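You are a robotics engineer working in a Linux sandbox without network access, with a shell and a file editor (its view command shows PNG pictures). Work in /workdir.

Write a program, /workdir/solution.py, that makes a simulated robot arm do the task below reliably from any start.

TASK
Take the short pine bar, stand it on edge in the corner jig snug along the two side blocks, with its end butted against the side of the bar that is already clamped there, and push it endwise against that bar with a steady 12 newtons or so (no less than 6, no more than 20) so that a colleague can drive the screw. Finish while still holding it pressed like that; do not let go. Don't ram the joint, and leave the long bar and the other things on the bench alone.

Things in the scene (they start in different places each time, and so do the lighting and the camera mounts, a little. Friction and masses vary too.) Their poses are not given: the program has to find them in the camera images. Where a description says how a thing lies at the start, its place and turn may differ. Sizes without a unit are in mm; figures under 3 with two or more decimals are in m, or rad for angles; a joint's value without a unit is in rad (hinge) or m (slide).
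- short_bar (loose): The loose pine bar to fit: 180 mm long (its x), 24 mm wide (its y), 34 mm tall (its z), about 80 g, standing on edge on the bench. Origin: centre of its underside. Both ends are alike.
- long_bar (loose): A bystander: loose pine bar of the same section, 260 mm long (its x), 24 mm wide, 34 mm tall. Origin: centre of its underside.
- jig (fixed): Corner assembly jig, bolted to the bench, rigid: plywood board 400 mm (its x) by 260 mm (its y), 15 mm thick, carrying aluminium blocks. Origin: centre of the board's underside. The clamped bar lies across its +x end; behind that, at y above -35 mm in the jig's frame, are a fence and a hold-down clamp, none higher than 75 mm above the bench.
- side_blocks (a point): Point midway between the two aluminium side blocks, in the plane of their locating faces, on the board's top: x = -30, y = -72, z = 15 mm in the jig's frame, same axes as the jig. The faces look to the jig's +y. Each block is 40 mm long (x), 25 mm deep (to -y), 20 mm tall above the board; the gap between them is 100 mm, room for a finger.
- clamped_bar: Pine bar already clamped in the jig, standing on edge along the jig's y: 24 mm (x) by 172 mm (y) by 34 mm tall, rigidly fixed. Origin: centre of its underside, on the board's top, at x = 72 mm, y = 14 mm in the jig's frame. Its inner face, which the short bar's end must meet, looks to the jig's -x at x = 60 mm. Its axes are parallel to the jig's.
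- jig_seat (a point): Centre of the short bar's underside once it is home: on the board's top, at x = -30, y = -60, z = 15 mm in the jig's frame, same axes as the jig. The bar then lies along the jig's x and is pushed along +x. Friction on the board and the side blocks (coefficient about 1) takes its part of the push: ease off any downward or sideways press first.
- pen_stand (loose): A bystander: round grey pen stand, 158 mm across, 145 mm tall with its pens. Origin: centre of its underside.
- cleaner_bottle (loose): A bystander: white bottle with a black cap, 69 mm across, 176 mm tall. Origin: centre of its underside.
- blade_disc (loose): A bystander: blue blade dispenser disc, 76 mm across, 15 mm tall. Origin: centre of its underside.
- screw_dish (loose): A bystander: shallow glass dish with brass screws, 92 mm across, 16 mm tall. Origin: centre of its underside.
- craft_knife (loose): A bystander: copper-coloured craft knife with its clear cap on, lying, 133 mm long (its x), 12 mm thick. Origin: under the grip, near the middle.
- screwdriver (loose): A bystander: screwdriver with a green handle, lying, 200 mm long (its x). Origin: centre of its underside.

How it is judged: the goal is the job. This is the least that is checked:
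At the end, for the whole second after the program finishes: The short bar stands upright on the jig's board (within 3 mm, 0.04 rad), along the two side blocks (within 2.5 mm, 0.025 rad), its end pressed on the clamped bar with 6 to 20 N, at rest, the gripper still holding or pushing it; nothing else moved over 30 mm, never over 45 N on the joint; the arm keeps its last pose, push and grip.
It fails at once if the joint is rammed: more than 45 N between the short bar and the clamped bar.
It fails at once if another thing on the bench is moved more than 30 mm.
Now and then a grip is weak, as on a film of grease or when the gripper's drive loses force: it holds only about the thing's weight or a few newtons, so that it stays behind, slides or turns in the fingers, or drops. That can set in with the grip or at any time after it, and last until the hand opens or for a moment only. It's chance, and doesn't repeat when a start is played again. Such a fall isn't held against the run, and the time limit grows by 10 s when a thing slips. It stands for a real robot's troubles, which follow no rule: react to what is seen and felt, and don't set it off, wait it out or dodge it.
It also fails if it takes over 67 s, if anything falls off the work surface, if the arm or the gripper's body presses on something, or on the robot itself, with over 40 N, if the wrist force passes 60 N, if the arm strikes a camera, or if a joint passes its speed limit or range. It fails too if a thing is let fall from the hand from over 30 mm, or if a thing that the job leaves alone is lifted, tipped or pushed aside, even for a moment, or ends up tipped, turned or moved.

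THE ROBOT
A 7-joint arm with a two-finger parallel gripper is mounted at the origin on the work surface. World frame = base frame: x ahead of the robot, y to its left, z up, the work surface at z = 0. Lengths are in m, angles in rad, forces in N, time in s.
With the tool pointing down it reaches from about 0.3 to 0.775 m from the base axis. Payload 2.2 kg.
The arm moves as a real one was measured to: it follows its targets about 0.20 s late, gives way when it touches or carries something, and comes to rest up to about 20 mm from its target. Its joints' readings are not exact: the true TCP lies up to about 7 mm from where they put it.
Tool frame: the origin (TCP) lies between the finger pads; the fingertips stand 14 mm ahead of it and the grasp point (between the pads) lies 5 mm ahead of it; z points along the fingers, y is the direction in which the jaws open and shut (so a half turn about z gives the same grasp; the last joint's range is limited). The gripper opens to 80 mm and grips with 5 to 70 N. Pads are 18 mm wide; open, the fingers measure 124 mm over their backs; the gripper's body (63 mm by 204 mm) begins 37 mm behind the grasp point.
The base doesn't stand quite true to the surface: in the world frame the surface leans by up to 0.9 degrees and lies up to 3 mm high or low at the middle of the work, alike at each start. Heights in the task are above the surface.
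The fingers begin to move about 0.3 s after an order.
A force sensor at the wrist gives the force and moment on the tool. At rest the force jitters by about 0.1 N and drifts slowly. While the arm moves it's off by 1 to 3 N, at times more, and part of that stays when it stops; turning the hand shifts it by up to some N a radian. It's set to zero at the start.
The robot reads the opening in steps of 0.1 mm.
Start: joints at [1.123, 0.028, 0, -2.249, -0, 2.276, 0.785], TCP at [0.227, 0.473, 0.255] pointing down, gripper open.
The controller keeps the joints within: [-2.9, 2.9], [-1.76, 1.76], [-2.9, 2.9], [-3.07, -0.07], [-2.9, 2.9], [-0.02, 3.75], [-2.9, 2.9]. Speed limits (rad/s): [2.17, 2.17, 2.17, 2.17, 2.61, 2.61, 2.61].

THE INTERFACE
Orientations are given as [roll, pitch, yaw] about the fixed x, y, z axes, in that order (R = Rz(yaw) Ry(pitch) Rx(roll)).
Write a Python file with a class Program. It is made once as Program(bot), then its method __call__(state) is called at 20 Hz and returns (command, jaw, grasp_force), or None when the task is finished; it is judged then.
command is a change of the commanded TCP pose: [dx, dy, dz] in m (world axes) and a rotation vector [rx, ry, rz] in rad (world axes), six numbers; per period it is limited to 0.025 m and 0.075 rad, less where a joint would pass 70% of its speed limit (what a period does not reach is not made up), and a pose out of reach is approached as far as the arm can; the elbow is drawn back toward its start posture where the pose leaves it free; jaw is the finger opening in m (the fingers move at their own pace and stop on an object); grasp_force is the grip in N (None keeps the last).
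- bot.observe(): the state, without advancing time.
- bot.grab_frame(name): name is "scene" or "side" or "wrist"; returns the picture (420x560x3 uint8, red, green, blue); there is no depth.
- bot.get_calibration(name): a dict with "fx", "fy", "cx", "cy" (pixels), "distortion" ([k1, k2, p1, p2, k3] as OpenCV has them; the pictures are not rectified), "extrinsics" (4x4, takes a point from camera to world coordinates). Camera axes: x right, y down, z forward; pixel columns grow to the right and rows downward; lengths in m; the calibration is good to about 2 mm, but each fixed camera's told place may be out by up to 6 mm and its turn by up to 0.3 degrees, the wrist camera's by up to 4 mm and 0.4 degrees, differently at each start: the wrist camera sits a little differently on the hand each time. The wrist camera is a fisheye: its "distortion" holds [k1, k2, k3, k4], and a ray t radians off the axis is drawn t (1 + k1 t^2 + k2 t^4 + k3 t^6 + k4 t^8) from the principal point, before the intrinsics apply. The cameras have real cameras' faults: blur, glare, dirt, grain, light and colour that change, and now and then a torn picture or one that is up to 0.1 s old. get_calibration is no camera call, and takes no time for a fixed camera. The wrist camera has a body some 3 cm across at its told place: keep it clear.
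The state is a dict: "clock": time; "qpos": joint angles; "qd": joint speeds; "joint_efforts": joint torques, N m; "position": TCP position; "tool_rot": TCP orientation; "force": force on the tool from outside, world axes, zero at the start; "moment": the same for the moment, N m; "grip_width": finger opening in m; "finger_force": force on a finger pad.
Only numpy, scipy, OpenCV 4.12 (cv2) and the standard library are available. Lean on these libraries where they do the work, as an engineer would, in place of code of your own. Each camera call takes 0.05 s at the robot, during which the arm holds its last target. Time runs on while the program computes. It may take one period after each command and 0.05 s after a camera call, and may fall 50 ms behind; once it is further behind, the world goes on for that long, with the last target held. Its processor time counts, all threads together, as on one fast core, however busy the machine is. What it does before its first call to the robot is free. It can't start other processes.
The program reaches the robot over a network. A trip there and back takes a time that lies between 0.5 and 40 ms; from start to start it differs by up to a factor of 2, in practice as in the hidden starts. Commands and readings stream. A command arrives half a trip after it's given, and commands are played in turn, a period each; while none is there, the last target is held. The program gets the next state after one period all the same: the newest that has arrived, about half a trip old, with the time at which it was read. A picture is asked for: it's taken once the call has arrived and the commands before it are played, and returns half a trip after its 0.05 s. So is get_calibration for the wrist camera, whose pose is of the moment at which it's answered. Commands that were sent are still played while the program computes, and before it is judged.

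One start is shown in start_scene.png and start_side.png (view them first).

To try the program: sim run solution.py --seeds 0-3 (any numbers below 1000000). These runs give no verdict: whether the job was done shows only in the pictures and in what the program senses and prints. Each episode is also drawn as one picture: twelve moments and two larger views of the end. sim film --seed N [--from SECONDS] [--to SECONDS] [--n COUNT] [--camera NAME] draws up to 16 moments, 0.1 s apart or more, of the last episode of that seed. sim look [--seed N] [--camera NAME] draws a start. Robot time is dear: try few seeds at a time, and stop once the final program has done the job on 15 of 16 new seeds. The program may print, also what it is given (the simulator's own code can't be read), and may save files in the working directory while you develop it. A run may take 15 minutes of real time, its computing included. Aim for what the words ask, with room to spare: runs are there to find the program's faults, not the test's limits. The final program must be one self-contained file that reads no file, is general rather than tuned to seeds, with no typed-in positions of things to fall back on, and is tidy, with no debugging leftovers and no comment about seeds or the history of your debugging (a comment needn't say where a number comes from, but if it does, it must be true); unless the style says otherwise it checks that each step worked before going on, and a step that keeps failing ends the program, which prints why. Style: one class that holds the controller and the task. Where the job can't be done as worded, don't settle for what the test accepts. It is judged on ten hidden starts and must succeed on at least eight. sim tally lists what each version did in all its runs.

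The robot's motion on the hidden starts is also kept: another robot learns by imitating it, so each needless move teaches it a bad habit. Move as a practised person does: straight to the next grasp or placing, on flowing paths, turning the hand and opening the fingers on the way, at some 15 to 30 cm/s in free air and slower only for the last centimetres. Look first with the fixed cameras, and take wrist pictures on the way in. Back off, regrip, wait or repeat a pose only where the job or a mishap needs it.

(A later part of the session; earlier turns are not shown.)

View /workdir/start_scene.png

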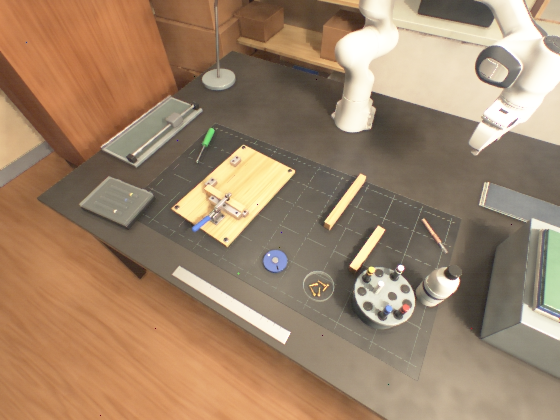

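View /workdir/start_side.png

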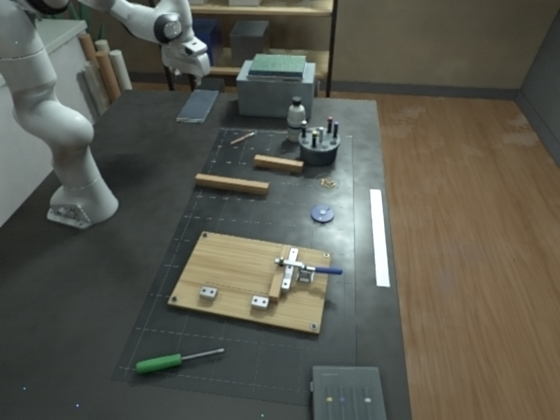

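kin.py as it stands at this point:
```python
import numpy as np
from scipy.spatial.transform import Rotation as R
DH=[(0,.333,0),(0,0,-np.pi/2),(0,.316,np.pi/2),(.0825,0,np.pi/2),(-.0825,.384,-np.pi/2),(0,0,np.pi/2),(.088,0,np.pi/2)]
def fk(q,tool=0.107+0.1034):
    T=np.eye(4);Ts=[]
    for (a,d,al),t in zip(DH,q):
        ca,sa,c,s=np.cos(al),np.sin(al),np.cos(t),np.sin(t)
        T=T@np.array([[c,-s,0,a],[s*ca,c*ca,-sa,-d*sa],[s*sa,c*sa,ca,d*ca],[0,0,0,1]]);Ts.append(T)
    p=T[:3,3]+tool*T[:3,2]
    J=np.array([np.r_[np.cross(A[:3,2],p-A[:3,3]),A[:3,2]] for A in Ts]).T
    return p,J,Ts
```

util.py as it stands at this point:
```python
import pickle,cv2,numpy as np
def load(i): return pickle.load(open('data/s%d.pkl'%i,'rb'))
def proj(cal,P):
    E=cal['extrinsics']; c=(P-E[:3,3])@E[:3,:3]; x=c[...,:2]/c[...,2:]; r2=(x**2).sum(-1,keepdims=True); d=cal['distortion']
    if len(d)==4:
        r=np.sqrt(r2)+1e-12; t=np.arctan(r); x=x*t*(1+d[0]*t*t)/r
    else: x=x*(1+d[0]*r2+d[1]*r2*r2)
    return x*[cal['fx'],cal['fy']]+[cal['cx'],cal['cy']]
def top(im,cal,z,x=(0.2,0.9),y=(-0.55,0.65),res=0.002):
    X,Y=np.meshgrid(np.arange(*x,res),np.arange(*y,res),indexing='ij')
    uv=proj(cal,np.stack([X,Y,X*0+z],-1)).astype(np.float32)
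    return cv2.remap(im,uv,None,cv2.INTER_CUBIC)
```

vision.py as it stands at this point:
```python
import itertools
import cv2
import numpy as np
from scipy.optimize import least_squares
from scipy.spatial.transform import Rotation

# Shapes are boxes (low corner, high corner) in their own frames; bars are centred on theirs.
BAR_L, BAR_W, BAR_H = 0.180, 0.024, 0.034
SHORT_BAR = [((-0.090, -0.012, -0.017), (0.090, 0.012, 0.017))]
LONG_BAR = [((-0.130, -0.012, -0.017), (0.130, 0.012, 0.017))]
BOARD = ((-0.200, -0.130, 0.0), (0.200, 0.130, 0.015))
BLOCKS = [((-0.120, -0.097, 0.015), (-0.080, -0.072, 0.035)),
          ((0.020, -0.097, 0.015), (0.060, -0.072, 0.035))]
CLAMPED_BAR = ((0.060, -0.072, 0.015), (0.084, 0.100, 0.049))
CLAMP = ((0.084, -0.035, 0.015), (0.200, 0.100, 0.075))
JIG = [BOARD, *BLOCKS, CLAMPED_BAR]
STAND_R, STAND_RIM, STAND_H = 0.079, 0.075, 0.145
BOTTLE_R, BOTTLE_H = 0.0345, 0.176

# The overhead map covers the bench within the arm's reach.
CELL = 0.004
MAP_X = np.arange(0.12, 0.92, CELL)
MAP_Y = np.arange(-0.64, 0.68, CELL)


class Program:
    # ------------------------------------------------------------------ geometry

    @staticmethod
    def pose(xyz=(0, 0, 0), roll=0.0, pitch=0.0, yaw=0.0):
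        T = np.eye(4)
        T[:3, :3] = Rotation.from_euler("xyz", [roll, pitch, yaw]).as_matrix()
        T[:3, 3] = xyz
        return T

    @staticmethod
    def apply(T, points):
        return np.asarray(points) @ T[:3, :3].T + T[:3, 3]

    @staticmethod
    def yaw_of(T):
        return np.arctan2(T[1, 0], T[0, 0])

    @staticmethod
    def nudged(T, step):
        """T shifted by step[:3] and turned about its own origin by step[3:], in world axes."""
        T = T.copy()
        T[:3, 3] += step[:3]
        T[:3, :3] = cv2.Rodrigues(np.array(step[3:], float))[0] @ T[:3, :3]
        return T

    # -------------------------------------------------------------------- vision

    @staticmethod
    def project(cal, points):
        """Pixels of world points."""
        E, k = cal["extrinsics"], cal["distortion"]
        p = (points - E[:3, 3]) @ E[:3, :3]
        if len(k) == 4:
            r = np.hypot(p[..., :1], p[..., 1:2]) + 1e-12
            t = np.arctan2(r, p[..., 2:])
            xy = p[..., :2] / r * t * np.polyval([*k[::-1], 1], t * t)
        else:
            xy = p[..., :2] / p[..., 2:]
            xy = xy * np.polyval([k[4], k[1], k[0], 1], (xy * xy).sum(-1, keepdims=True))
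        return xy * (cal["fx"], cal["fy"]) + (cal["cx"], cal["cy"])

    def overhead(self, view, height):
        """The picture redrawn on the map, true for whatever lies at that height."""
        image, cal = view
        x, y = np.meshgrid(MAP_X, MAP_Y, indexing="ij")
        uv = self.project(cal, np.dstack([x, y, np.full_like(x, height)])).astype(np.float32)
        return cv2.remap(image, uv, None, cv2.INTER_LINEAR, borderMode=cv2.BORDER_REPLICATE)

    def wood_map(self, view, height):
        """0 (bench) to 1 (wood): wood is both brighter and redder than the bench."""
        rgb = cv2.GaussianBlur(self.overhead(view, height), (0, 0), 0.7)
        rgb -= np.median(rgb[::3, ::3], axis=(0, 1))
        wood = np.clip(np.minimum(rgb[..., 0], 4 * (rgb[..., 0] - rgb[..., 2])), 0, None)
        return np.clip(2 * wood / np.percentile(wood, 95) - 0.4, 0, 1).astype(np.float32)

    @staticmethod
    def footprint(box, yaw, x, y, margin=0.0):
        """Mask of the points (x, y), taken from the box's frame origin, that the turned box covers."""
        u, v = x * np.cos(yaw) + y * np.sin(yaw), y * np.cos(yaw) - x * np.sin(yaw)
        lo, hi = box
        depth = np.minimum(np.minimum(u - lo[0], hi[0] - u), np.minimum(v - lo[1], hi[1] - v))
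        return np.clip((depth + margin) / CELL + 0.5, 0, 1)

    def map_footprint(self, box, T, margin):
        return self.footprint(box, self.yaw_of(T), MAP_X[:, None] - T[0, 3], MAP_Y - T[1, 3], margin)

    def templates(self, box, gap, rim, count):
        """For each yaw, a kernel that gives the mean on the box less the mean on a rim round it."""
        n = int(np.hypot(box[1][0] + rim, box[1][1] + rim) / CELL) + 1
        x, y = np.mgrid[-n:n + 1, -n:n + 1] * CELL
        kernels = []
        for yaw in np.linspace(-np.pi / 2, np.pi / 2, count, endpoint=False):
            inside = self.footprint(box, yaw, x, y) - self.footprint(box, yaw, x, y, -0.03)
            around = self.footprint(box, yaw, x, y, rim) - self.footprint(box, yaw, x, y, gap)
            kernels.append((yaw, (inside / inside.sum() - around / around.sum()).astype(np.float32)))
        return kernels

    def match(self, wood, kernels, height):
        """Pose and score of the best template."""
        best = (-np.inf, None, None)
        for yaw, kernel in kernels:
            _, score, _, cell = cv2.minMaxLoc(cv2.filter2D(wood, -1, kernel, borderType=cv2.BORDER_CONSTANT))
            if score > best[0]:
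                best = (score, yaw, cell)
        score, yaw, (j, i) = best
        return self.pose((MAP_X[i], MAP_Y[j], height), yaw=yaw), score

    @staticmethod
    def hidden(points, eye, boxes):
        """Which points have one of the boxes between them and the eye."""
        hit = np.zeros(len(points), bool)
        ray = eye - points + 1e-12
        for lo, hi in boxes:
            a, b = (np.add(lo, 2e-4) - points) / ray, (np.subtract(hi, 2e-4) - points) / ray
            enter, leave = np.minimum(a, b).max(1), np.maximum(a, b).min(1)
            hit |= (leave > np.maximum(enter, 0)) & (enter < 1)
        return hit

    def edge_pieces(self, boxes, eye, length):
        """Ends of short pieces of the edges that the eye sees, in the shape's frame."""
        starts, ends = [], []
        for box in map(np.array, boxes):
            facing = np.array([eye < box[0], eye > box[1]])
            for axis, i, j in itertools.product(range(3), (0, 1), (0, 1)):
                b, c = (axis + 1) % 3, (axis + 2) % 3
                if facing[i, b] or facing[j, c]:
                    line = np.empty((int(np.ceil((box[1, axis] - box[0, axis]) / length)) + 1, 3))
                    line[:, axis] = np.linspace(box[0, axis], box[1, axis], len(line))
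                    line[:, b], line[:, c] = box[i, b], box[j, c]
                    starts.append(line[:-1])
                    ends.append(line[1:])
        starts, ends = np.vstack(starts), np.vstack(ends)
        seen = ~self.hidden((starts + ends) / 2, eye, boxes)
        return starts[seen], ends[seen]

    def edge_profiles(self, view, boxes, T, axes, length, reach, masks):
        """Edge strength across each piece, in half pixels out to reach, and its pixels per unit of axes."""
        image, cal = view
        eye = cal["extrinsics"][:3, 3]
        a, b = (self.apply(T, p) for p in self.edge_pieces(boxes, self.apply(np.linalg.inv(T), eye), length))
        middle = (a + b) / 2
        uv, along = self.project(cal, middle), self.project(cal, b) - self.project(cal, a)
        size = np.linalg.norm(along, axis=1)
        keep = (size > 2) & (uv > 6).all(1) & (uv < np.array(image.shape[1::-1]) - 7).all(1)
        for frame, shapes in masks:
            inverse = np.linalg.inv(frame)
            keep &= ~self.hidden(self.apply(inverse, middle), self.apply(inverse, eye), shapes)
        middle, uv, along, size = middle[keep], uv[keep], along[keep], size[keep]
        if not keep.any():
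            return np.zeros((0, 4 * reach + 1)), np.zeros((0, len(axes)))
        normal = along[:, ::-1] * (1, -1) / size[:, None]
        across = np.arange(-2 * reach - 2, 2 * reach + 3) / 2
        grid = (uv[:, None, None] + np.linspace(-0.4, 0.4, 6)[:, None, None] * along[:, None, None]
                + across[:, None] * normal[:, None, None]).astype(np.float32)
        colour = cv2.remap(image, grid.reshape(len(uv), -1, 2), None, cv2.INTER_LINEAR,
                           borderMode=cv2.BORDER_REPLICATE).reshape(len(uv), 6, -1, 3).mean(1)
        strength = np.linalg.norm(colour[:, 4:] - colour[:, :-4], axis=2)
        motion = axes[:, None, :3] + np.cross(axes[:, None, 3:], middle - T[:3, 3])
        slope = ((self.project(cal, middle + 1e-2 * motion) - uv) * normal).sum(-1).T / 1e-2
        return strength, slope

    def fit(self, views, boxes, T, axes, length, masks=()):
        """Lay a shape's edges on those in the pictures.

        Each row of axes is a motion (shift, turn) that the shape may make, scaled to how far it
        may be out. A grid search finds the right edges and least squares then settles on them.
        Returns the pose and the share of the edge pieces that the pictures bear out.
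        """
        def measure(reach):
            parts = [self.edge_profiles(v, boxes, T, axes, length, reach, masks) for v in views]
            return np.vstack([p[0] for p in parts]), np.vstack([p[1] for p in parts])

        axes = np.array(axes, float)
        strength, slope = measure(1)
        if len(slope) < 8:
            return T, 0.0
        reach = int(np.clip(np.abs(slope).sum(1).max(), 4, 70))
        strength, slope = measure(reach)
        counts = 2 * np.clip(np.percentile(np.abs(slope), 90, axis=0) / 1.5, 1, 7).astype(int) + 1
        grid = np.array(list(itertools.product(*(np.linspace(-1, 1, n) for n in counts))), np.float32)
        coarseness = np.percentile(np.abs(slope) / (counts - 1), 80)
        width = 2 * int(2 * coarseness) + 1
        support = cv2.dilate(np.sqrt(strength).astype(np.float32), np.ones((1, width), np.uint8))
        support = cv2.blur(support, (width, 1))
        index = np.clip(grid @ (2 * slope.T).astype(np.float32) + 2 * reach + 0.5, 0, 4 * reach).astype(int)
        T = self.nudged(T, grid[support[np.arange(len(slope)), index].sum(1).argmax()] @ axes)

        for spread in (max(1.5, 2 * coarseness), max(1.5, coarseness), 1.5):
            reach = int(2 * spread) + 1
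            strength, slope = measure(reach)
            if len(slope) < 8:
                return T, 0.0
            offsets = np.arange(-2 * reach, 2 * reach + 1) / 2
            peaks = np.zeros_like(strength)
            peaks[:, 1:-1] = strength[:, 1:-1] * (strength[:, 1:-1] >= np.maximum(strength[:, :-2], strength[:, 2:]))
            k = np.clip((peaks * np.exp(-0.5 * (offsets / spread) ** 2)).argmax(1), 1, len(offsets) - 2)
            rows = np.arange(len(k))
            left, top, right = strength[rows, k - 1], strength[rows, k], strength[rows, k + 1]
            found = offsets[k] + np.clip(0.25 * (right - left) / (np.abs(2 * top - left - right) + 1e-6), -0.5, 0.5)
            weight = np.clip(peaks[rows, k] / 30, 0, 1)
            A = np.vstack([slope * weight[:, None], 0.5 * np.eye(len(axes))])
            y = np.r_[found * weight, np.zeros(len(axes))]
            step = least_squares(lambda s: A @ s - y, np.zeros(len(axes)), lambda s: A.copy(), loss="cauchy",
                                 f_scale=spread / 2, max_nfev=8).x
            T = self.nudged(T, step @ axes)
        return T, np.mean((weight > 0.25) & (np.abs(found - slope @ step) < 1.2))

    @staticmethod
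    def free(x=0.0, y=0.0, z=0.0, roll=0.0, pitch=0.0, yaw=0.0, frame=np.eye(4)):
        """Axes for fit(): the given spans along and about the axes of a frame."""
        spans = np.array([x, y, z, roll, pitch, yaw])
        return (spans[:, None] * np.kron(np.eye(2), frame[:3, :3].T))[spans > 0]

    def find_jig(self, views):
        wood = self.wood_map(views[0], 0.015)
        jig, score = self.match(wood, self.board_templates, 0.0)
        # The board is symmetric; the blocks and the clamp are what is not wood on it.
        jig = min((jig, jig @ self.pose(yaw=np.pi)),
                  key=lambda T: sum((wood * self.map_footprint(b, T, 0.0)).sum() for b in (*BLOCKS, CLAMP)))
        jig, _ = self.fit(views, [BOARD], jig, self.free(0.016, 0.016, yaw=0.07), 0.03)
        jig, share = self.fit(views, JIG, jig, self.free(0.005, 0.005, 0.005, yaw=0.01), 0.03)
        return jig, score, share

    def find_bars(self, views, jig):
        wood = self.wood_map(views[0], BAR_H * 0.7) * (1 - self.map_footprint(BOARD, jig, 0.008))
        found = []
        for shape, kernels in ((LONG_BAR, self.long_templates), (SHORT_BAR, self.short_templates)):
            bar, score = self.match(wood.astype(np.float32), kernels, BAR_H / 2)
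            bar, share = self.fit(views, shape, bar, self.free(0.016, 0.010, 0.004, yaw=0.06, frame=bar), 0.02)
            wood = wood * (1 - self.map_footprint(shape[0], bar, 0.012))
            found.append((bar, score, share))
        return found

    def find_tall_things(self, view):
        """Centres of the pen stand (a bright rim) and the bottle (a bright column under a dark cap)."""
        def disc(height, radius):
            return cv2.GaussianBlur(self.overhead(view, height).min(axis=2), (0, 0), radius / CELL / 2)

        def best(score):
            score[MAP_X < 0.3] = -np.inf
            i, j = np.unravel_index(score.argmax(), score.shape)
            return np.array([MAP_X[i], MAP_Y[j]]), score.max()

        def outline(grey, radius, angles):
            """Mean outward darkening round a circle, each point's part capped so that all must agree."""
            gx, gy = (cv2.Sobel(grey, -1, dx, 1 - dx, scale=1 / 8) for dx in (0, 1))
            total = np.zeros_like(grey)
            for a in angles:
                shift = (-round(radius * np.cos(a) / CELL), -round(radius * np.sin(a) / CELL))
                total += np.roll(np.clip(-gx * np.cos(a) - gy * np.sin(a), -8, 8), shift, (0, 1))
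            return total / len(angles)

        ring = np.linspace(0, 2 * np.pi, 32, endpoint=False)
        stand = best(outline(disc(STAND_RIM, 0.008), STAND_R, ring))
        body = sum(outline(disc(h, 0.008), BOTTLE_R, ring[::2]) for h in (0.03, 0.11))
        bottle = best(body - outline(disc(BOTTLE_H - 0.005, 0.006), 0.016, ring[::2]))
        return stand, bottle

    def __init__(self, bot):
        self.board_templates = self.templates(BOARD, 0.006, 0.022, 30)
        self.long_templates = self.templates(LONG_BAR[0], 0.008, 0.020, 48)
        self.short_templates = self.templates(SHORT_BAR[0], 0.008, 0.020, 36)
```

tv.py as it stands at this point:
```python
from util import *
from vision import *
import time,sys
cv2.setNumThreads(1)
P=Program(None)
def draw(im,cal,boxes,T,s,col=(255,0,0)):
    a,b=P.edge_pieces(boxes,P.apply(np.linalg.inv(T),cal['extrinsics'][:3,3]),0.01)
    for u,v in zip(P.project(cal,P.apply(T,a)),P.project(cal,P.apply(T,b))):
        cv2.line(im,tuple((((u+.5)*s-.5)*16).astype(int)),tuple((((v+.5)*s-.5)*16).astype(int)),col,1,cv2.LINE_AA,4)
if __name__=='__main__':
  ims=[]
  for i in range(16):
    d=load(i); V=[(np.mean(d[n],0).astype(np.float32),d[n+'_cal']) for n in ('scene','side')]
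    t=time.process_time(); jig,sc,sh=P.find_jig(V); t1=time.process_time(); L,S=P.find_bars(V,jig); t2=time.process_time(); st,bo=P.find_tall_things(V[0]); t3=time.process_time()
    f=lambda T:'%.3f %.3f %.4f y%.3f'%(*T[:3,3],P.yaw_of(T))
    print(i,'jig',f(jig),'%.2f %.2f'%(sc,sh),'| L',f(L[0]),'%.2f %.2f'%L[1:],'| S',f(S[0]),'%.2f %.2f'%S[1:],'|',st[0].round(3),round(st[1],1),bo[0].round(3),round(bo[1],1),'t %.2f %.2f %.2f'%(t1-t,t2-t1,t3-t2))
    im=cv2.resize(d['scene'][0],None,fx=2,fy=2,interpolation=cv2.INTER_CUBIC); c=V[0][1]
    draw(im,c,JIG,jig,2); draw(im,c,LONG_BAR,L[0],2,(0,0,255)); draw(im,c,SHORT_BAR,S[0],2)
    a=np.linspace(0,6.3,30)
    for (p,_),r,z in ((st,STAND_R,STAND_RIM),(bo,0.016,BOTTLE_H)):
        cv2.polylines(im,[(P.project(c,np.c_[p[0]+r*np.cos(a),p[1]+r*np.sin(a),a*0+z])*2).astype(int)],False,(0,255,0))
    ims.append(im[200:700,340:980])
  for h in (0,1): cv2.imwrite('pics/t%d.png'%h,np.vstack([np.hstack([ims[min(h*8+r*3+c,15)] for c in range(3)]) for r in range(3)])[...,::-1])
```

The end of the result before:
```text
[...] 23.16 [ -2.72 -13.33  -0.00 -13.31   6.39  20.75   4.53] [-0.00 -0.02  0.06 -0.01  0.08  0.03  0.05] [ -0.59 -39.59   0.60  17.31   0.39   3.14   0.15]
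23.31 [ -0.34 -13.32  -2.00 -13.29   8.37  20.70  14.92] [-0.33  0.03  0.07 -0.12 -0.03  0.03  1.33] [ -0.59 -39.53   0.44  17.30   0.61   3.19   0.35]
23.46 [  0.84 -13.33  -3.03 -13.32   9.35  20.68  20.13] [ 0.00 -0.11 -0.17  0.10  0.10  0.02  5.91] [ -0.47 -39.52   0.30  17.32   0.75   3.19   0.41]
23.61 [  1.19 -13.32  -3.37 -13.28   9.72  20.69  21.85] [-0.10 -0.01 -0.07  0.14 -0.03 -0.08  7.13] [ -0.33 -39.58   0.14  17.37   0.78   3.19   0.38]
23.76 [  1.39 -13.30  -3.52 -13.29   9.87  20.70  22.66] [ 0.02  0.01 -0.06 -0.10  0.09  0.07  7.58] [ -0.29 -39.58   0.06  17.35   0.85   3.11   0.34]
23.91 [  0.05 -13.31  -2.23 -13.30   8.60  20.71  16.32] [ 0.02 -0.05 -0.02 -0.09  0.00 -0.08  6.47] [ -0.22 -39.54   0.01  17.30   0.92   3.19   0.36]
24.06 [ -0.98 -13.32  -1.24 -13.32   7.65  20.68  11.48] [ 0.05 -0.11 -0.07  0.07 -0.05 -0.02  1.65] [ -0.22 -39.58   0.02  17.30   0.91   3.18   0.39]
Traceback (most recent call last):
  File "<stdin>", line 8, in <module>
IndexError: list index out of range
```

```bash
cd /workdir; python3 - <<'E'
import pickle
from kin import *
log,pics,info=pickle.load(open('data/exp1.pkl','rb'))
np.set_printoptions(precision=2,suppress=True,linewidth=200,floatmode='fixed')
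for lag in (1,2,3):
  A=[];y=[]
  q0=log[200][0]['qpos']
  for k in range(190,len(log)-1):
    st=log[k][0]; c=log[k-lag][1]; p,J,_=fk(st['qpos'],0.2056)
    e=np.r_[c[:3,3]-st['position'],(R.from_matrix(c[:3,:3])*R.from_euler('xyz',st['tool_rot']).inv()).as_rotvec()]
    eq=np.linalg.pinv(J)@e; qd=(log[k+1][0]['qpos']-log[k-1][0]['qpos'])/.1; v=J@qd; dq=st['qpos']-q0
    A.append(np.c_[J[:3].T@e[:3],J[3:].T@e[3:],np.diag(eq),-J[:3].T@v[:3],-J[3:].T@v[3:],-np.diag(qd),np.eye(7),np.kron(np.eye(7),dq[None,:])]); y.append(st['joint_efforts'])
  A=np.vstack(A);y=np.concatenate(y);x=np.linalg.lstsq(A,y,rcond=None)[0]
  print(lag,'Kx',x[:2],'Kq',x[2:9],'Dx',x[9:11],'Dq',x[11:18],'rms',(A@x-y).reshape(-1,7).std(0))
for Kx,Kr in((400,15),(750,15)):
  K=J.T@np.diag([Kx]*3+[Kr]*3)@J+np.diag([40,30,50,25,35,25,10]); C=J@np.linalg.inv(K)@J.T; print(C*1e3)
E
```

```text
1 Kx [284.51   5.92] Kq [36.68 45.68 41.97 23.22 39.98 24.98 14.83] Dx [36.72 -0.00] Dq [ 5.32 10.83  3.18  4.06  7.61  3.83  2.45] rms [0.11 0.09 0.13 0.10 0.07 0.06 0.04]
2 Kx [322.71   6.91] Kq [43.96 43.49 46.29 22.55 41.73 28.37 16.12] Dx [33.89 -0.08] Dq [ 6.07  8.77 -0.01  3.54  5.84  4.02  2.60] rms [0.10 0.05 0.12 0.09 0.07 0.06 0.03]
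3 Kx [344.30   7.89] Kq [52.28 41.45 51.96 22.34 44.49 31.58 16.99] Dx [24.95 -0.15] Dq [ 5.50  6.26 -4.67  2.77  4.01  3.66  2.29] rms [0.10 0.06 0.11 0.10 0.07 0.08 0.03]
[[ 1.58  0.14  0.42 -0.51 -2.71  0.33]
 [ 0.14  2.04 -0.12  1.02  0.51  1.15]
 [ 0.42 -0.12  1.72 -0.47 -1.67  0.00]
 [-0.51  1.02 -0.47  8.24  2.45 -2.95]
 [-2.71  0.51 -1.67  2.45 16.56  0.91]
 [ 0.33  1.15  0.00 -2.95  0.91 43.87]]
[[ 1.00  0.06  0.17 -0.32 -1.67  0.19]
 [ 0.06  1.19 -0.05  0.60  0.32  0.67]
 [ 0.17 -0.05  1.06 -0.25 -0.88  0.00]
 [-0.32  0.60 -0.25  7.93  1.90 -3.15]
 [-1.67  0.32 -0.88  1.90 14.40  0.97]
 [ 0.19  0.67  0.00 -3.15  0.97 43.58]]
```

```bash
cd /workdir; python3 - <<'E'
v=open('vision.py').read()
head=v[:v.index('class Program:')]
geo=v[v.index('    # ------------------------------------------------------------------ geometry'):v.index('    def find_jig')]
head='''"""Fit the short pine bar into the corner jig and hold it pressed against the clamped bar.

The fixed cameras find the things and the wrist camera sharpens that on the way in. The bar is
then felt home: down on to the board, across to the side blocks, along to the clamped bar.
Poses are 4x4 matrices; a step is a shift and a rotation vector in world axes.
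"""
'''+head.replace('import itertools\n','import itertools\nfrom collections import deque\n\n').rstrip()+'''

# The hand, in the tool frame.
HAND_BODY = ((-0.032, -0.102, -0.130), (0.032, 0.102, -0.032))
HAND_CAMERA = ((0.032, -0.012, -0.110), (0.090, 0.028, -0.062))
FINGER_BACK, FINGER_HALF_WIDTH, FINGER_TIP = 0.022, 0.011, 0.014

# The arm: link table (a, d, alpha), then its springs, joint friction and lag.
LINKS = [(0, 0.333, 0), (0, 0, -np.pi / 2), (0, 0.316, np.pi / 2), (0.0825, 0, np.pi / 2),
         (-0.0825, 0.384, -np.pi / 2), (0, 0, np.pi / 2), (0.088, 0, np.pi / 2)]
TOOL_SPRINGS = np.diag([340.0, 340, 340, 9, 9, 9])
JOINT_SPRINGS = np.diag([42.0, 38, 47, 24, 38, 27, 13])
JOINT_FRICTION = np.array([0.6, 0.9, 0.45, 0.7, 0.4, 0.5, 0.28])
LAG = 0.108
PERIOD = 0.05

SPEED, TURN_RATE, ACCELERATION = 0.28, 1.2, 0.6
OPENING, GRIP = 0.050, 50.0
PUSH = 12.5
SEAT = np.array([-0.030, -0.060, 0.015 + BAR_H / 2])
ATTEMPTS = 4


class Mishap(Exception):
    """A step did not work; the bar has to be taken afresh."""


class Failure(Exception):
    """The job cannot go on."""


class Program:
    def __init__(self, bot):
        self.board_templates = self.templates(BOARD, 0.006, 0.022, 30)
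        self.long_templates = self.templates(LONG_BAR[0], 0.008, 0.020, 48)
        self.short_templates = self.templates(SHORT_BAR[0], 0.008, 0.020, 36)
        self.bot = bot
        self.history = deque(maxlen=12)
        self.read(bot.observe())
        self.reference = self.commanded = self.aimed = self.hand
        self.expected = [self.hand, self.hand]
        self.trim = np.zeros(6)
        self.friction = np.zeros(7)
        self.zero = np.zeros(6)
        self.load = np.zeros(3)
        self.servo_clock = self.state["clock"]
        self.jaw = self.state["grip_width"]
        self.held = None
        self.steps = self.job()

    def __call__(self, state):
        self.read(state)
        try:
            return next(self.steps), self.jaw, GRIP
        except StopIteration:
            return None
        except Failure as failure:
            print(f"Stopped: {failure}")
            return None

'''
task='''    # ---------------------------------------------------------------------- task

    def job(self):
        self.survey()
        yield from self.pick()
        yield from self.carry()
        yield from self.seat()

    def survey(self):
        """Find everything with the fixed cameras."""
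        camera = self.bot.get_calibration("wrist")
        self.wrist_lens, self.wrist_mount = camera, np.linalg.inv(self.hand) @ camera["extrinsics"]
        for _ in range(3):
            views = [self.fixed_view(name) for name in ("scene", "side")]
            self.jig, jig_share = self.find_jig(views)
            wood = self.wood_map(views[0], 0.7 * BAR_H) * (1 - self.map_footprint(BOARD, self.jig, 0.008))
            self.long_bar, long_share = self.find_bar(views, wood, LONG_BAR, self.long_templates)
            wood *= 1 - self.map_footprint(LONG_BAR[0], self.long_bar, 0.012)
            self.bar, bar_share = self.find_bar(views, wood, SHORT_BAR, self.short_templates)
            if min(jig_share, long_share, bar_share) > 0.45:
                self.tall_things = self.find_tall_things(views[0])
                return
        raise Failure("the fixed cameras do not show the jig and both bars")

    def grasp_on(self, bar, offset):
        """Hand pose that takes the bar across its width, a little ahead of its middle."""
        return bar @ self.pose((offset, 0, 0.005), roll=np.pi)

    def pick(self):
        """Go to the bar, looking at it on the way down, and grip it."""
        self.jaw = OPENING
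        self.bar, offset, route = self.plan_pick()
        sightings = []

        def look():
            bar, share = self.fit([self.wrist_view()], SHORT_BAR, sightings[-1] if sightings else self.bar,
                                  self.free(0.016, 0.014, 0.012, yaw=0.04, frame=self.bar), 0.012,
                                  [(self.hand, self.hand_boxes())])
            if share > 0.5:
                sightings.append(bar)
                # Of two pictures on the way down, a stale one makes the bar seem lower.
                self.bar = max(sightings[-2:], key=lambda T: T[2, 3])
            return self.grasp_on(self.bar, offset)

        yield from self.follow(route, look, (0.105, 0.078))
        if not sightings:
            raise Mishap("the wrist camera did not see the bar")
        yield from self.settle(0.003)
        yield from self.close()
        self.held = np.linalg.inv(self.hand) @ self.bar
        self.held[:3, :3] = self.pose(roll=np.pi, pitch=np.arcsin(self.held[2, 0]))[:3, :3]
        self.held[1, 3] = 0.0

    def close(self):
        self.jaw = 0.0
        for _ in range(50):
            yield self.servo()
            widths = [state["grip_width"] for state, _ in list(self.history)[-3:]]
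            if max(widths) < OPENING - 0.008 and np.ptp(widths) < 0.0005:
                break
        if abs(self.state["grip_width"] - BAR_W) > 0.003:
            raise Mishap("the fingers did not close on the bar")

    def over_seat(self, back, aside, up):
        """Hand pose that holds the bar short of the clamped bar, off the blocks and above the board."""
        return self.jig @ self.pose(SEAT + (-back, aside, up)) @ np.linalg.inv(self.held)

    def see_held(self, view):
        """Measure how the bar lies between the fingers."""
        hand = view[1]["extrinsics"] @ np.linalg.inv(self.wrist_mount)
        bar = hand @ self.held
        bar, share = self.fit([view], SHORT_BAR, bar, self.free(0.005, 0.005, 0.005, 0, 0.04, 0.012, bar), 0.006,
                              [(hand, self.hand_boxes())])
        if share > 0.4:
            self.held = np.linalg.inv(hand) @ bar
        return share

    def carry(self):
        """Bring the bar to just above the board, looking at the jig on the way down."""
        sightings = []

        def look():
            view = self.wrist_view()
            jig, share = self.fit([view], JIG, self.jig, self.free(0.010, 0.010, 0.008, yaw=0.02), 0.015,
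                                  [(self.hand, self.hand_boxes()), (self.hand @ self.held, SHORT_BAR),
                                   (self.jig, [CLAMP])])
            if share > 0.3:
                sightings.append(jig)
                self.jig = max(sightings[-2:], key=lambda T: T[2, 3])
            self.see_held(view)
            return self.over_seat(0.009, 0.007, 0.005)

        self.see_held(self.wrist_view())
        yield from self.follow(self.plan_carry(), look, (0.058, 0.042), end_speed=0.025)

    def seat(self):
        """Feel the bar home and press it on the clamped bar."""
        self.zero = np.median([self.wrench_of(state) for state, _ in list(self.history)[-5:]], axis=0)
        for _ in range(60):
            force, moment = self.contact()
            if -force[2] > 3 and abs(moment[1]) < 0.055 * -force[2]:
                break
            yield self.press(z=-4.5, pitch=True)
        else:
            raise Mishap("the bar does not come to stand on the board")
        for _ in range(70):
            force, moment = self.contact()
            if -force[1] > 4.5 and abs(moment[2]) < 0.045 * -force[1] and self.travel(4)[1] < 0.0005:
                break
            yield self.press(y=-6.5, z=-1.5, yaw=True)
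        else:
            raise Mishap("the bar does not come to lie along the side blocks")
        self.anchor()
        steady = 0
        for _ in range(120):
            force, _ = self.contact()
            calm = abs(force[0] - PUSH) < 1.5 and np.abs(force[1:]).sum() < 4.5 and self.travel(4).max() < 0.0005
            steady = steady + 1 if calm else 0
            if steady > 8:
                break
            yield self.press(x=PUSH, y=-1.5, z=-1.2)
        else:
            raise Mishap("the push does not become steady")
        self.see_held(self.wrist_view())

    # ------------------------------------------------------------------ planning

    def route(self, corners, start, goal, turn):
        """Poses along a line with rounded corners; the hand turns between turn[0] and turn[1] from its ends."""
        points = [start[:3, 3], *corners, goal[:3, 3]]
        line = [points[:1]]
        u = np.linspace(0, 1, 24)[:, None]
        for a, b, c in zip(points, points[1:], points[2:]):
            enter, leave = (b + (p - b) * min(0.5, cap / (np.linalg.norm(p - b) + 1e-9))
                            for p, cap in ((a, 0.12), (c, 0.12)))
            line.append((1 - u) ** 2 * enter + 2 * u * (1 - u) * b + u ** 2 * leave)
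        line = np.vstack([*line, points[-1:]])
        run = np.r_[0, np.cumsum(np.linalg.norm(np.diff(line, axis=0), axis=1))]
        s = np.linspace(0, run[-1], max(int(run[-1] / 0.004), 20))
        first, last = min(turn[0], 0.3 * s[-1]), max(s[-1] - turn[1], 0.7 * s[-1])
        share = np.clip((s - first) / (last - first), 0, 1)
        share = (share + share ** 2 * (3 - 2 * share)) / 2
        poses = np.tile(np.eye(4), (len(s), 1, 1))
        poses[:, :3, 3] = np.array([np.interp(s, run, c) for c in line.T]).T
        poses[:, :3, :3] = Rotation.from_rotvec(share[:, None] * self.between(start, goal)[3:]).as_matrix() @ start[:3, :3]
        return poses

    def hand_boxes(self, width=None):
        half = (self.state["grip_width"] if width is None else width) / 2
        fingers = [((-FINGER_HALF_WIDTH, y, -0.032), (FINGER_HALF_WIDTH, y + FINGER_BACK, FINGER_TIP))
                   for y in (half, -half - FINGER_BACK)]
        return [HAND_BODY, HAND_CAMERA, *fingers]

    @staticmethod
    def undersides(boxes, side):
        """Points over the boxes' low (0) or high (1) faces."""
        return np.array([(x, y, box[side][2]) for box in boxes
                         for x, y in itertools.product(*(np.linspace(a, b, int((b - a) / 0.03) + 2)
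                                                         for a, b in zip(box[0][:2], box[1][:2])))])

    def clearance(self, poses, points):
        """For each hand pose, the least distance from points in the tool frame to what is to be left alone."""
        world = points @ poses[:, :3, :3].transpose(0, 2, 1) + poses[:, None, :3, 3]
        gaps = [np.hypot(np.maximum(np.linalg.norm(world[..., :2] - centre, axis=-1) - radius, 0),
                         np.maximum(world[..., 2] - height, 0)) for centre, radius, height in self.tall_things]
        for frame, (lo, hi) in ((self.long_bar, LONG_BAR[0]), (self.jig, CLAMP)):
            local = self.apply(np.linalg.inv(frame), world)
            gaps.append(np.linalg.norm(local - np.clip(local, lo, hi), axis=-1))
        return np.min(gaps, axis=(0, 2))

    def plan_pick(self):
        """The bar's pose (either end ahead), the grasp's offset and the way there: little turning, no grazing."""
        points = self.undersides(self.hand_boxes(OPENING), 1)
        options = []
        for flip, offset, height in itertools.product((0, np.pi), (0.005, -0.010, 0.020), (0.14, 0.20)):
            bar = self.bar @ self.pose(yaw=flip)
            goal = self.grasp_on(bar, offset)
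            route = self.route([goal[:3, 3] + (0, 0, height)], self.reference, goal, (0.0, 0.11))
            turn = self.between(self.reference, goal)[5]
            swing = np.arctan2(goal[1, 3], goal[0, 3]) - np.arctan2(self.hand[1, 3], self.hand[0, 3])
            last_joint = self.state["qpos"][6] + swing - turn
            cost = (abs(turn) + 1.3 * abs(self.yaw_of(self.hand) + turn - self.yaw_of(self.jig))
                    + 60 * abs(offset - 0.005) + 5 * height + 100 * (abs(last_joint) > 2.7)
                    + 400 * max(0.020 - self.clearance(route[::-3], points).min(), 0))
            options.append((cost, bar, offset, route))
        return min(options, key=lambda option: option[0])[1:]

    def plan_carry(self):
        """The lowest way to the jig that keeps the hand and the bar clear of things."""
        points = np.vstack([self.undersides(self.hand_boxes(), 1), self.apply(self.held, self.undersides(SHORT_BAR, 0))])
        start, goal = self.reference, self.over_seat(0.016, 0.013, 0.005)
        for height in (0.135, 0.165, 0.195, 0.225, 0.255):
            route = self.route([(*start[:2, 3], height), (*goal[:2, 3], height)], start, goal, (0.04, 0.07))
            gaps = self.clearance(route[::2], points)
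            if gaps.min() > min(0.020, gaps[0] - 0.003):
                break
        return route

    # ---------------------------------------------------------------- controller

    def read(self, state):
        self.state = state
        self.hand = self.pose(state["position"], *state["tool_rot"])
        self.history.append((state, self.hand))

    @staticmethod
    def wrench_of(state):
        return np.r_[state["force"], state["moment"]]

    def contact(self):
        """Force and moment that the hand exerts, in the jig's axes."""
        wrench = self.zero - np.mean([self.wrench_of(state) for state, _ in list(self.history)[-2:]], axis=0)
        return wrench.reshape(2, 3) @ self.jig[:3, :3]

    def travel(self, periods):
        """How far the hand has lately moved along the jig's axes."""
        return np.abs((self.hand - self.history[-1 - periods][1])[:3, 3] @ self.jig[:3, :3])

    def jacobian(self):
        T, columns = np.eye(4), []
        for (a, d, alpha), q in zip(LINKS, self.state["qpos"]):
            ca, sa, c, s = np.cos(alpha), np.sin(alpha), np.cos(q), np.sin(q)
            T = T @ [[c, -s, 0, a], [s * ca, c * ca, -sa, -d * sa], [s * sa, c * sa, ca, d * ca], [0, 0, 0, 1]]
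            columns.append(T[:3, 2:])
        axes, origins = np.array(columns).transpose(2, 0, 1)
        return np.hstack([np.cross(axes, self.hand[:3, 3] - origins), axes]).T

    def servo(self, tracked=np.eye(6)):
        """The command that keeps the hand on the reference, along the directions that tracked projects on to.

        An integrator takes out the arm's sag; the give of its wrist under load and the friction of
        its joints are fed forward through its springs.
        """
        elapsed = min(self.state["clock"] - self.servo_clock, 0.3)
        self.servo_clock = self.state["clock"]
        error = tracked @ self.between(self.hand, self.expected[1])
        slack = np.repeat([0.0003, 0.0015], 3)
        pace = np.linalg.norm(self.between(*self.expected) * np.repeat([1, 0.25], 3)) / LAG
        self.trim += 2.5 * PERIOD / (1 + (pace / 0.10) ** 2) * (error - np.clip(error, -slack, slack))
        leader = self.reference
        for i, follower in enumerate(self.expected):
            leader = self.expected[i] = self.nudged(follower, -np.expm1(-elapsed / LAG) * self.between(follower, leader))

        J = self.jacobian()
        give = J @ np.linalg.inv(J.T @ TOOL_SPRINGS @ J + JOINT_SPRINGS)
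        aimed = self.nudged(self.reference, self.trim + np.r_[0, 0, 0, give[3:] @ J[:3].T @ self.load])
        self.friction = np.clip(self.friction + np.linalg.pinv(J) @ self.between(self.aimed, aimed) / 0.003, -1, 1)
        self.aimed = aimed
        step = self.between(self.commanded, self.nudged(aimed, give @ (JOINT_FRICTION * self.friction)))
        step /= max(1, np.linalg.norm(step[:3]) / 0.024, np.linalg.norm(step[3:]) / 0.072)
        self.commanded = self.nudged(self.commanded, step)
        return step

    def anchor(self):
        """Make the present pose the reference, without a jump in the command."""
        self.trim -= self.between(self.reference, self.hand)
        self.reference = self.hand
        self.expected = [self.hand, self.hand]

    def press(self, x=None, y=None, z=None, pitch=False, yaw=False):
        """One period of seeking the given forces along the jig's axes, yielding to moments about those named."""
        force, moment = self.contact()
        wanted = np.array([x, y, z, None, 0 if pitch else None, 0 if yaw else None], float)
        felt = ~np.isnan(wanted)
        error = np.where(felt, wanted - np.r_[force, moment], 0)
        slack, top = np.repeat([0.3, 0.05], 3), np.repeat([0.025, 0.05], 3)
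        rate = np.clip((error - np.clip(error, -slack, slack)) * [0.005, 0.005, 0.005, 0, 0.12, 0.2], -top, top)
        axes = np.kron(np.eye(2), self.jig[:3, :3])
        self.trim += axes @ rate * PERIOD
        self.load += 0.4 * (self.jig[:3, :3] @ force - self.load)
        return self.servo(axes @ np.diag(~felt) @ axes.T)

    def follow(self, route, look=None, heights=(), end_speed=0.0):
        """Move along a route. At each of the heights over its end, look() gives a better end pose."""
        points = route[:, :3, 3]
        steps = np.diff(points, axis=0)
        ds = np.linalg.norm(steps, axis=1).mean() + 1e-9
        turn = Rotation.from_matrix(route[1:, :3, :3] @ route[:-1, :3, :3].transpose(0, 2, 1)).magnitude()
        bend = np.linalg.norm(np.gradient(steps, axis=0), axis=1) / ds ** 2
        limit = np.minimum.reduce([np.full(len(turn), SPEED), TURN_RATE * ds / (turn + 1e-9),
                                   np.sqrt(ACCELERATION / (bend + 1e-9))])
        if look:
            limit = np.minimum(limit, 0.035 + 1.0 * ds * np.arange(len(turn))[::-1] + 2 * np.linalg.norm(points[1:, :2] - points[-1, :2], axis=1))
        speed = np.r_[0, limit[:-1], end_speed]
        apart = np.abs(np.subtract.outer(np.arange(len(speed)), np.arange(len(speed)))) * ds
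        speed = np.sqrt((speed ** 2 + 2 * ACCELERATION * apart).min(axis=1))
        times = np.r_[0, np.cumsum(2 * ds / (speed[1:] + speed[:-1]))]
        heights, correction, shift = list(heights), np.zeros(6), np.zeros(6)
        for t in np.arange(PERIOD, times[-1] + PERIOD, PERIOD):
            offset = self.hand[:3, 3] - points[-1]
            if heights and offset[2] < heights[0] and np.hypot(*offset[:2]) < 0.04:
                heights.pop(0)
                correction = self.between(route[-1], look())
            shift += 0.3 * (correction - shift)
            place = np.interp(t, times, np.arange(len(times)))
            i = min(int(place), len(route) - 2)
            self.reference = self.nudged(route[i], (place - i) * self.between(route[i], route[i + 1]) + shift)
            yield self.servo()

    def settle(self, tolerance):
        for _ in range(20):
            error = self.between(self.hand, self.reference)
            if np.linalg.norm(error[:2]) < tolerance and abs(error[2]) < 3 * tolerance:
                return
            yield self.servo()

'''
geo=geo.replace('''    @staticmethod
    def nudged''','''    @staticmethod
    def between(A, B):
        """The step that takes pose A to pose B."""
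        return np.r_[B[:3, 3] - A[:3, 3], Rotation.from_matrix(B[:3, :3] @ A[:3, :3].T).as_rotvec()]

    @staticmethod
    def nudged''').replace('''    @staticmethod
    def project''','''    def fixed_view(self, name):
        """Picture and calibration; the median of three frames has less grain and no tears."""
        a, b, c = (self.bot.grab_frame(name) for _ in range(3))
        median = np.maximum(np.minimum(a, b), np.minimum(np.maximum(a, b), c))
        return median.astype(np.float32), self.bot.get_calibration(name)

    def wrist_view(self):
        image = self.bot.grab_frame("wrist")
        self.read(self.bot.observe())
        return cv2.medianBlur(image, 3).astype(np.float32), {**self.wrist_lens, "extrinsics": self.hand @ self.wrist_mount}

    @staticmethod
    def project''')
find='''    def fit_fixed(self, views, boxes, T, axes, length):
        """Fit in each fixed camera by itself, as they disagree by millimetres, and take the mean."""
        poses, shares = zip(*(self.fit([view], boxes, T, axes, length) for view in views))
        step = np.average([self.between(T, pose) for pose in poses], axis=0, weights=np.power(shares, 3) + 1e-9)
        return self.nudged(T, step), max(shares)

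    def find_jig(self, views):
        wood = self.wood_map(views[0], 0.015)
        jig = self.match(wood, self.board_templates, 0.0)
        # The board is symmetric; the blocks and the clamp are what is not wood on it.
        jig = min((jig, jig @ self.pose(yaw=np.pi)),
                  key=lambda T: sum((wood * self.map_footprint(b, T, 0.0)).sum() for b in (*BLOCKS, CLAMP)))
        return self.fit_fixed(views, JIG, jig, self.free(0.018, 0.018, yaw=0.07), 0.03)

    def find_bar(self, views, wood, shape, templates):
        bar = self.match(wood, templates, BAR_H / 2)
        return self.fit_fixed(views, shape, bar, self.free(0.018, 0.014, yaw=0.06, frame=bar), 0.02)

    def find_tall_things(self, view):
        """Centre, radius and height of the pen stand (a bright rim) and the bottle (a bright column)."""
        x, y = np.meshgrid(MAP_X, MAP_Y, indexing="ij")
        allowed = (np.hypot(x, y) > 0.3) & (self.map_footprint(BOARD, self.jig, 0.02) == 0)

        def grey(height, blur):
            return cv2.GaussianBlur(np.log(self.overhead(view, height).min(axis=2) + 20), (0, 0), blur / CELL)

        def ring(radius, count):
            for a in np.linspace(0, 2 * np.pi, count, endpoint=False):
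                yield a, (-round(radius * np.cos(a) / CELL), -round(radius * np.sin(a) / CELL))

        def best(score):
            i = np.where(allowed, score, -np.inf).argmax()
            return np.array([x.flat[i], y.flat[i]])

        gx, gy = np.gradient(grey(STAND_RIM, 0.004))
        stand = best(sum(np.roll(np.clip(-gx * np.cos(a) - gy * np.sin(a), -0.06, 0.06), shift, (0, 1))
                         for a, shift in ring(STAND_R, 32)))
        allowed &= np.hypot(x - stand[0], y - stand[1]) > STAND_R + BOTTLE_R - 0.01
        body = grey(0.07, 0.004)
        inside = np.sort([np.roll(body, shift, (0, 1)) for _, shift in ring(0.6 * BOTTLE_R, 8)], axis=0)[1]
        around = np.median([np.roll(body, shift, (0, 1)) for _, shift in ring(1.7 * BOTTLE_R, 12)], axis=0)
        bottle = best(cv2.GaussianBlur(inside - around + 0.4 * (inside - grey(BOTTLE_H, 0.004)), (0, 0), 1.5))
        return [(stand, STAND_R, STAND_H), (bottle, BOTTLE_R, BOTTLE_H)]
'''
geo=geo.replace('''        score, yaw, (j, i) = best
        return self.pose((MAP_X[i], MAP_Y[j], height), yaw=yaw), score''','''        _, yaw, (j, i) = best
        return self.pose((MAP_X[i], MAP_Y[j], height), yaw=yaw)''').replace('Pose and score of the best template','Pose of the best template')
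open('solution.py','w').write(head+task+geo+find)
E
cat > tv.py <<'E'
from util import *
from solution import *
import time,sys
cv2.setNumThreads(1)
class Bot:
    def __init__(s,d): s.d=d; s.k=0
    def observe(s): return s.d['state']
    def grab_frame(s,n): s.k+=1; return s.d[n][s.k%len(s.d[n])]
    def get_calibration(s,n): return s.d[n+'_cal']
P=Program(Bot(load(0)))
def draw(im,cal,boxes,T,s,col=(255,0,0)):
    a,b=P.edge_pieces(boxes,P.apply(np.linalg.inv(T),cal['extrinsics'][:3,3]),0.01)
    for u,v in zip(P.project(cal,P.apply(T,a)),P.project(cal,P.apply(T,b))):
        cv2.line(im,tuple((((u+.5)*s-.5)*16).astype(int)),tuple((((v+.5)*s-.5)*16).astype(int)),col,1,cv2.LINE_AA,4)
if __name__=='__main__':
  ims=[]
  for i in range(16):
    d=load(i); P=Program(Bot(d)); t=time.process_time(); P.survey(); t1=time.process_time(); bar,off,route=P.plan_pick(); t2=time.process_time()
    c1=P.clearance(route,P.undersides(P.hand_boxes(OPENING),1)).min()
    P.reference=route[-1]; P.held=np.linalg.inv(route[-1])@bar; r2=P.plan_carry(); t3=time.process_time()
    f=lambda T:'%.3f %.3f y%.3f'%(*T[:2,3],P.yaw_of(T))
    print(i,'jig',f(P.jig),'| L',f(P.long_bar),'| S',f(bar),off,'clear %.3f'%c1,'carry z %.3f'%r2[:,2,3].max(),'t %.2f %.2f %.2f'%(t1-t,t2-t1,t3-t2))
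    im=d['scene'][0].copy(); c=d['scene_cal']
    a=np.linspace(0,6.3,30)
    for (p,_,_),r,z in zip(P.tall_things,(STAND_R,0.016),(STAND_RIM,BOTTLE_H)):
        cv2.polylines(im,[(P.project(c,np.c_[p[0]+r*np.cos(a),p[1]+r*np.sin(a),a*0+z])).astype(int)],False,(0,255,0))
    ims.append(im[100:350,170:490])
  cv2.imwrite('pics/t.png',np.vstack([np.hstack(ims[r*4:r*4+4]) for r in range(4)])[...,::-1])
E
python3 tv.py
```

View /workdir/pics/t.png

```text
Traceback (most recent call last):
  File "/workdir/tv.py", line 20, in <module>
    P.reference=route[-1]; P.held=np.linalg.inv(route[-1])@bar; r2=P.plan_carry(); t3=time.process_time()
                                                                   ~~~~~~~~~~~~^^
  File "/workdir/solution.py", line 283, in plan_carry
    route = self.route([(*start[:2, 3], height), (*goal[:2, 3], height)], start, goal, (0.04, 0.07))
  File "/workdir/solution.py", line 224, in route
    enter, leave = (b + (p - b) * min(0.5, cap / (np.linalg.norm(p - b) + 1e-9))
    ^^^^^^^^^^^^
  File "/workdir/solution.py", line 224, in <genexpr>
    enter, leave = (b + (p - b) * min(0.5, cap / (np.linalg.norm(p - b) + 1e-9))
                         ~~^~~
TypeError: unsupported operand type(s) for -: 'tuple' and 'tuple'
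```

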